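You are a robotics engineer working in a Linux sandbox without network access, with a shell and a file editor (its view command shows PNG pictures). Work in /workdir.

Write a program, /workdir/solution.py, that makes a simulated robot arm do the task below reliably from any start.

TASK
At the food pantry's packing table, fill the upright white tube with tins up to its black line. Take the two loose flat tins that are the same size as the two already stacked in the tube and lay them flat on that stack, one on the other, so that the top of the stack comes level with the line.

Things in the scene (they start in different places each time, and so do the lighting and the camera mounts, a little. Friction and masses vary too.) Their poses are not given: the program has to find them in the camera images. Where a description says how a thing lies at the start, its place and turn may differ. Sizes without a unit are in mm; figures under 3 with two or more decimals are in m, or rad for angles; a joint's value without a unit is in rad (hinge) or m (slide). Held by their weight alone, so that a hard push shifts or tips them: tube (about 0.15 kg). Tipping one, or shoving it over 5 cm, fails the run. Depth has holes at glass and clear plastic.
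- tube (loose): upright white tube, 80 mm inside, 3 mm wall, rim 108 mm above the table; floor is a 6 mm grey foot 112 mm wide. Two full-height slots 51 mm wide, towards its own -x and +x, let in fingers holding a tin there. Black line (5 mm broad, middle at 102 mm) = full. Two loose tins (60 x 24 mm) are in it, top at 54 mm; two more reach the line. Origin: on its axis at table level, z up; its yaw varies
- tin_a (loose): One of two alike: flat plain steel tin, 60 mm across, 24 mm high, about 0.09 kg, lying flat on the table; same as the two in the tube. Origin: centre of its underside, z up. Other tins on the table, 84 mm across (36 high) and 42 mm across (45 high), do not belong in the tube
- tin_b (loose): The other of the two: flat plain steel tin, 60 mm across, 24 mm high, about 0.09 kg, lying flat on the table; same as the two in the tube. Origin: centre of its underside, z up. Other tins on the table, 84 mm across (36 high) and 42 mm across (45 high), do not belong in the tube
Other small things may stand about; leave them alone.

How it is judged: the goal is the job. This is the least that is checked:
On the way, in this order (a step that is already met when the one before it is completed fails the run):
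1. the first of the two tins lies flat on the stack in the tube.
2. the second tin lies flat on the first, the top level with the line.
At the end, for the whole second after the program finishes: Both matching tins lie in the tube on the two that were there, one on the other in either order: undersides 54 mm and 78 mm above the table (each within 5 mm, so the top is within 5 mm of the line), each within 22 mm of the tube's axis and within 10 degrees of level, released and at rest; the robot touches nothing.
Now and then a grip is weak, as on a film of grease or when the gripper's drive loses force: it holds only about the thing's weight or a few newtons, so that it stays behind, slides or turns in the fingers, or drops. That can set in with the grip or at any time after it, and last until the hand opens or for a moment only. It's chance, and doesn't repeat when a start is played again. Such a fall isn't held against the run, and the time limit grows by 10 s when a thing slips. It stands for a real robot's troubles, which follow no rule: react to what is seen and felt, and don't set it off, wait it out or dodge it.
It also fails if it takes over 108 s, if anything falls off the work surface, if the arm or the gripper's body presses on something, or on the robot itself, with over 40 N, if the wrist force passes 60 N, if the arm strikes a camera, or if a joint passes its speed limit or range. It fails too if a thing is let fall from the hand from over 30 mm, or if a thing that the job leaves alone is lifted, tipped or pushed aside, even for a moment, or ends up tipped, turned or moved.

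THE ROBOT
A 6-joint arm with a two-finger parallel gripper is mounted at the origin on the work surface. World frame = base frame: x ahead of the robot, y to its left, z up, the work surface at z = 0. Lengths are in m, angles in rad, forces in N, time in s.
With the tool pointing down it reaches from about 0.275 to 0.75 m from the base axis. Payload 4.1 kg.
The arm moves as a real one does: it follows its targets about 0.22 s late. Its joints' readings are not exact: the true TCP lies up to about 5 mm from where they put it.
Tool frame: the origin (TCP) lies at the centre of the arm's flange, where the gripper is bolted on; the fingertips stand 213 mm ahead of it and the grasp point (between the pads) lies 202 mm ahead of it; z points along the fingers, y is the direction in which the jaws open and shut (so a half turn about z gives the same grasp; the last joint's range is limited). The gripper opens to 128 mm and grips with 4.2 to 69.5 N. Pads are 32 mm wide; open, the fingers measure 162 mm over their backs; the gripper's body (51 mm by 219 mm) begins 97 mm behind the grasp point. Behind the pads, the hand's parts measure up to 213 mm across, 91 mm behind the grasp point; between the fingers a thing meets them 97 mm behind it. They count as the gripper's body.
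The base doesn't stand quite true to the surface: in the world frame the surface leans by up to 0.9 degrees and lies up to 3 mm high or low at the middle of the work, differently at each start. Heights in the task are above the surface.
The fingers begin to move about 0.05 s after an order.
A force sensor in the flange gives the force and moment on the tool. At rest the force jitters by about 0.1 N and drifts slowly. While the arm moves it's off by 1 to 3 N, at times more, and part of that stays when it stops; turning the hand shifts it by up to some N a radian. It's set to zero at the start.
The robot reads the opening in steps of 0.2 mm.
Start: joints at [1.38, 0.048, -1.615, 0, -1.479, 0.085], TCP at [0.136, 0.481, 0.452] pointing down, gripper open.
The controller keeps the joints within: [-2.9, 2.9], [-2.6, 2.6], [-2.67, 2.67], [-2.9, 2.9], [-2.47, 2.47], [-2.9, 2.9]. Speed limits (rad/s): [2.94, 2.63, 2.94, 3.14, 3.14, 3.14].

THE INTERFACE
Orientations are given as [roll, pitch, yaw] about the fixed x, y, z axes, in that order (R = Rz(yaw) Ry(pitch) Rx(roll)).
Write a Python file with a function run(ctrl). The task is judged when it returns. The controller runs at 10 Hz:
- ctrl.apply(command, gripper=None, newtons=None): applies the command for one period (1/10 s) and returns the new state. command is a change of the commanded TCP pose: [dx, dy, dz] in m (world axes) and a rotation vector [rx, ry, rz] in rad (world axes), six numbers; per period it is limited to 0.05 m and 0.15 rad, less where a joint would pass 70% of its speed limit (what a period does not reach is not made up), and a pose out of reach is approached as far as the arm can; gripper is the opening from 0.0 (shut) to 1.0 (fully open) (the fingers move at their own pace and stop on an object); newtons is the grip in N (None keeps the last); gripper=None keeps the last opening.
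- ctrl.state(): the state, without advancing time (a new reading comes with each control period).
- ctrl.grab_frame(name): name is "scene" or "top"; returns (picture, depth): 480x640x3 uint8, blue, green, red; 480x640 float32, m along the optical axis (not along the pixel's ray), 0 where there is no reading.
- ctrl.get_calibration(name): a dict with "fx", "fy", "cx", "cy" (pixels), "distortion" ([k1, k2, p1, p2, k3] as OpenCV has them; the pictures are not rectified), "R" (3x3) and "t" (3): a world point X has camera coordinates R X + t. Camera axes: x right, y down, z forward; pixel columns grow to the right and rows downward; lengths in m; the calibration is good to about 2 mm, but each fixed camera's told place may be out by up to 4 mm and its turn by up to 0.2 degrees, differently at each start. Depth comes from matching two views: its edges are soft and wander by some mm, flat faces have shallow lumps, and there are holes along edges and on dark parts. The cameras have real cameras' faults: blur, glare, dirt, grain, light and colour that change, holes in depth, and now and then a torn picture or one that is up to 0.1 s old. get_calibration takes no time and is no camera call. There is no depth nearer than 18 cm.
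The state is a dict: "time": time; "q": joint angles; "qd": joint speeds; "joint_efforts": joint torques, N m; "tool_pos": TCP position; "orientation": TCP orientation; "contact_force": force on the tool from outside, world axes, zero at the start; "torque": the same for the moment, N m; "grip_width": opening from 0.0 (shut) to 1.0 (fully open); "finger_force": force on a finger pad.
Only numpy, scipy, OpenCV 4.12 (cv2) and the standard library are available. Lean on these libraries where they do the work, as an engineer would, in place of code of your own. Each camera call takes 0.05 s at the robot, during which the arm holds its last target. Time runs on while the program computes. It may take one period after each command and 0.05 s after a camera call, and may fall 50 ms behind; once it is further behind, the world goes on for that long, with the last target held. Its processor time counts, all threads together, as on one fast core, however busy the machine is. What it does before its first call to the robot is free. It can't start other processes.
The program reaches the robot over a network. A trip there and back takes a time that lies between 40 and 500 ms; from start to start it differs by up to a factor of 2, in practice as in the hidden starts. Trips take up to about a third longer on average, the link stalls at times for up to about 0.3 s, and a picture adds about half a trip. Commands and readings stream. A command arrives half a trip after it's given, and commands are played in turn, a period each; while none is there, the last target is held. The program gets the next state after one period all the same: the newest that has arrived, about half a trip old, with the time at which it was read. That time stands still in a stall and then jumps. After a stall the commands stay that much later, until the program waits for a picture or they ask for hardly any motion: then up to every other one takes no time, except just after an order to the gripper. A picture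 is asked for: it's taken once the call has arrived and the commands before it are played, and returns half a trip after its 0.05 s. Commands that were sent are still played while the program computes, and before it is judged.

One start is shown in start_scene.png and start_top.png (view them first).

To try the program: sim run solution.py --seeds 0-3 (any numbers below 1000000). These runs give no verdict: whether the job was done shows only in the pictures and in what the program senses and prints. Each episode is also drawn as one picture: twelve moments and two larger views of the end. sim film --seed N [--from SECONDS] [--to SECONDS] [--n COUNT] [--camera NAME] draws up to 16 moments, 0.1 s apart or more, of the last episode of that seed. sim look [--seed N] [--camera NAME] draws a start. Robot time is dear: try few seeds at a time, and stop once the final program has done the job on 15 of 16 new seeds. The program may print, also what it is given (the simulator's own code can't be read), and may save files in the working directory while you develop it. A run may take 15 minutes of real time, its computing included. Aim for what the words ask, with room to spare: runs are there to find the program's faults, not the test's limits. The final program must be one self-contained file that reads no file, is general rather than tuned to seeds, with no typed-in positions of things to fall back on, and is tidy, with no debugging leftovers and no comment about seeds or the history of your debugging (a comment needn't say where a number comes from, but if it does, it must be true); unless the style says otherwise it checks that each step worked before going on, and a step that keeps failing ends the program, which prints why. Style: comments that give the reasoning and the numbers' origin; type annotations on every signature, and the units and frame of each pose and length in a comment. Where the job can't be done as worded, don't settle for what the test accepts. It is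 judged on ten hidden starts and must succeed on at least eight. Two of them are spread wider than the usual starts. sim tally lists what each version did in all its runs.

View /workdir/start_scene.png

View /workdir/start_top.png

```bash
cd /workdir; ls -la; sim --help; sim run --help; sim look --help; sim film --help; nproc; python3 -V
```

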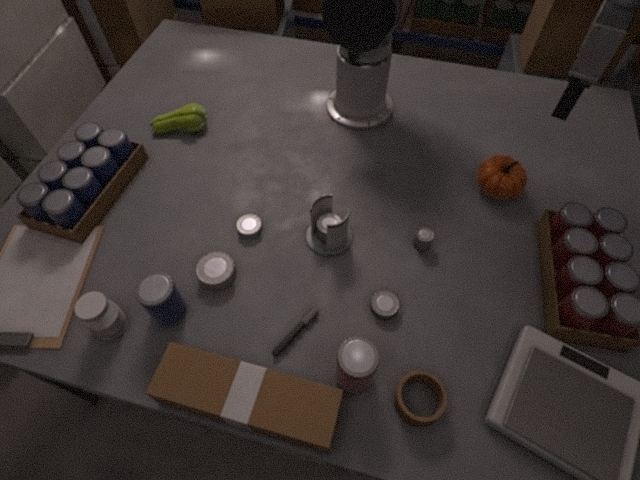

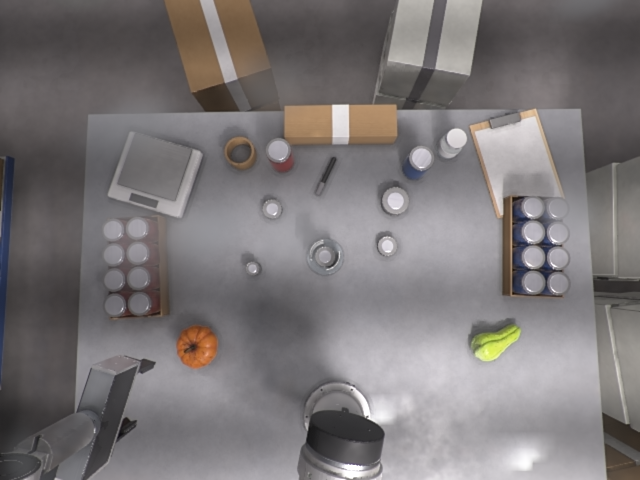

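```text
total 816
drwxr-xr-x  3 agent agent   4096 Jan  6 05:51 .
drwxr-xr-x 23 root  root    4096 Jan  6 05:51 ..
drwxr-xr-x  2 agent agent   4096 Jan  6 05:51 pics
-rw-r--r--  1 agent agent 523862 Jan  1  1970 start_scene.png
-rw-r--r--  1 agent agent 296723 Jan  1  1970 start_top.png
usage: sim [-h] {run,look,film,tally} ...

positional arguments:
  {run,look,film,tally}

options:
  -h, --help            show this help message and exit
usage: sim run [-h] [--seeds SEEDS] [--film] program

positional arguments:
  program

options:
  -h, --help     show this help message and exit
  --seeds SEEDS
  --film
usage: sim look [-h] [--seed SEED] [--camera CAMERA]

options:
  -h, --help       show this help message and exit
  --seed SEED
  --camera CAMERA
usage: sim film [-h] [--seed SEED] [--from START] [--to STOP] [--n N]
                [--camera CAMERA]

options:
  -h, --help       show this help message and exit
  --seed SEED
  --from START
  --to STOP
  --n N
  --camera CAMERA
4
Python 3.13.15
```

```bash
cd /workdir; mkdir -p data; cat > probe.py <<'E'
import numpy as np, pickle, time, os
def run(ctrl):
    d={'cal':{n:ctrl.get_calibration(n) for n in('scene','top')},'scene':[],'top':[],'st':ctrl.state()}
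    print(ctrl.state())
    for i in range(5):
        for n in('scene','top'):
            d[n].append(ctrl.grab_frame(n))
        print(ctrl.state()['time'])
    k=len(os.listdir('/workdir/data'))
    pickle.dump(d,open('/workdir/data/p%d.pkl'%k,'wb'))
    print(k,d['cal'])
E
sim run probe.py --seeds 0-2; ls data pics; python3 -c "import numpy,scipy,cv2;print(cv2.__version__); import matplotlib"
```

```text
seed 0: ran (6.65 s)
  peaks (forces smoothed over 0.04 s; joint_speed as a share of its limit): {'wrist_N': 0.03, 'joint_speed': 0.0}
  printed:
    {'time': 0.0, 'q': array([ 1.37989902e+00,  4.85775308e-02, -1.61560448e+00,  8.18828115e-05,
           -1.47894038e+00,  8.48968042e-02]), 'qd': array([ 0.00068487, -0.00036434, -0.00166329, -0.00070185, -0.00063411,
           -0.00023354]), 'joint_efforts': array([ 4.89177574e-03, -3.31242268e+01,  3.02392734e+01, -1.40264913e+00,
            1.73307497e-02,  3.01528318e-03]), 'tool_pos': array([0.1361201 , 0.48088181, 0.45107659]), 'orientation': array([3.14154417e+00, 1.53113777e-03, 1.29499461e+00]), 'contact_force': array([0., 0., 0.]), 'torque': array([-6.04332893e-05, -8.50315688e-04,  5.14364803e-04]), 'finger_force': 0.0, 'grip_width': 0.9992295719844358}
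    0.9
    1.925
    2.975
    4.0833
    5.2
    1 {'scene': {'fx': 429.8, 'fy': 429.6, 'cx': 320.5, 'cy': 239.9, 'distortion': array([-0.028 ,  0.0185,  0.    ,  0.    ,  0.    ]), 'R': array([[-0.23680874,  0.97146553,  0.01327976],
           [ 0.81851861,  0.20685203, -0.53594732],
           [-0.52340129, -0.11604728, -0.84414698]]), 't': array([ 0.08573598, -0.40359606,  1.30309996])}, 'top': {'fx': 390.29, 'fy': 389.74, 'cx': 325.39, 'cy': 240.27, 'distortion': array([-0.05142,  0.05872, -0.00047,  0.00085, -0.01933]), 'R': array([[-0.00593198, -0.99996419, -0.00603603],
           [-0.99709523,  0.0063731 , -0.07589789],
           [ 0.07593364,  0.00556827, -0.99709733]]), 't': array([0.02217174, 0.51820423, 1.13879519])}}
seed 1: ran (7.41 s)
  peaks (forces smoothed over 0.04 s; joint_speed as a share of its limit): {'wrist_N': 0.04, 'joint_speed': 0.0}
  printed:
    {'time': 0.0, 'q': array([ 1.37990802e+00,  4.81891362e-02, -1.61451042e+00,  8.59691229e-05,
           -1.47894528e+00,  8.49006710e-02]), 'qd': array([-2.66037107e-04,  3.36575548e-04, -9.55277901e-04,  2.84580680e-05,
            1.35054379e-03,  1.24577743e-03]), 'joint_efforts': array([-4.24690049e-01, -3.67367744e+01,  3.22005185e+01, -1.45021885e+00,
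            8.19707096e-02,  7.14846867e-03]), 'tool_pos': array([0.13615273, 0.48107825, 0.45179543]), 'orientation': array([-3.14151178e+00,  5.92558083e-05,  1.29499947e+00]), 'contact_force': array([0., 0., 0.]), 'torque': array([0.00985564, 0.00657005, 0.00371371]), 'finger_force': 0.0, 'grip_width': 0.9992295719844358}
    0.9583
    2.125
    3.3667
    4.6083
    5.925
    2 {'scene': {'fx': 429.8, 'fy': 429.6, 'cx': 320.5, 'cy': 239.9, 'distortion': array([-0.028 ,  0.0185,  0.    ,  0.    ,  0.    ]), 'R': array([[-0.18014014,  0.98361625,  0.0069712 ],
           [ 0.81470646,  0.15316967, -0.55927849],
           [-0.55118319, -0.09506902, -0.82895052]]), 't': array([ 0.04716668, -0.40486367,  1.28172702])}, 'top': {'fx': 390.29, 'fy': 389.74, 'cx': 325.39, 'cy': 240.27, 'distortion': array([-0.05142,  0.05872, -0.00047,  0.00085, -0.01933]), 'R': array([[-2.02082089e-02, -9.99795793e-01, -2.64124864e-05],
           [-9.97096251e-01,  2.01555849e-02, -7.34358168e-02],
           [ 7.34213530e-02, -1.45767054e-03, -9.97299945e-01]]), 't': array([0.04185003, 0.5157875 , 1.16123148])}}
seed 2: ran (6.52 s)
  peaks (forces smoothed over 0.04 s; joint_speed as a share of its limit): {'wrist_N': 0.07, 'joint_speed': 0.0}
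  printed:
    {'time': 0.0, 'q': array([ 1.37990046e+00,  4.81905610e-02, -1.61560522e+00,  8.02066138e-05,
           -1.47894107e+00,  8.49021093e-02]), 'qd': array([-0.00044066, -0.00052982,  0.00077871,  0.00068311,  0.0011209 ,
           -0.00134238]), 'joint_efforts': array([ 1.08487298e-01, -3.73745556e+01,  3.02231645e+01, -1.39126962e+00,
            8.71928384e-03, -5.52158960e-03]), 'tool_pos': array([0.13610984, 0.48083089, 0.45126902]), 'orientation': array([3.14157520e+00, 1.14685191e-03, 1.29499094e+00]), 'contact_force': array([0., 0., 0.]), 'torque': array([-0.0001513 ,  0.00143181,  0.00107972]), 'finger_force': 0.0, 'grip_width': 0.9992295719844358}
    0.8583
    1.925
    2.9583
    4.0
    5.0667
    0 {'scene': {'fx': 429.8, 'fy': 429.6, 'cx': 320.5, 'cy': 239.9, 'distortion': array([-0.028 ,  0.0185,  0.    ,  0.    ,  0.    ]), 'R': array([[-0.24207486,  0.97025284, -0.00302971],
           [ 0.81498779,  0.20164035, -0.54326428],
           [-0.5264928 , -0.13397981, -0.83955628]]), 't': array([ 0.1071353, -0.4149051,  1.3030415])}, 'top': {'fx': 390.29, 'fy': 389.74, 'cx': 325.39, 'cy': 240.27, 'distortion': array([-0.05142,  0.05872, -0.00047,  0.00085, -0.01933]), 'R': array([[ 0.01486209, -0.99976087,  0.01604103],
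           [-0.99642734, -0.01614261, -0.08289738],
           [ 0.0831365 , -0.01475169, -0.99642898]]), 't': array([0.01212048, 0.51989883, 1.15863452])}}
3 run
data:
p0.pkl
p1.pkl
p2.pkl

pics:
4.12.0
Traceback (most recent call last):
  File "<string>", line 1, in <module>
    import numpy,scipy,cv2;print(cv2.__version__); import matplotlib
                                                   ^^^^^^^^^^^^^^^^^
ModuleNotFoundError: No module named 'matplotlib'
```

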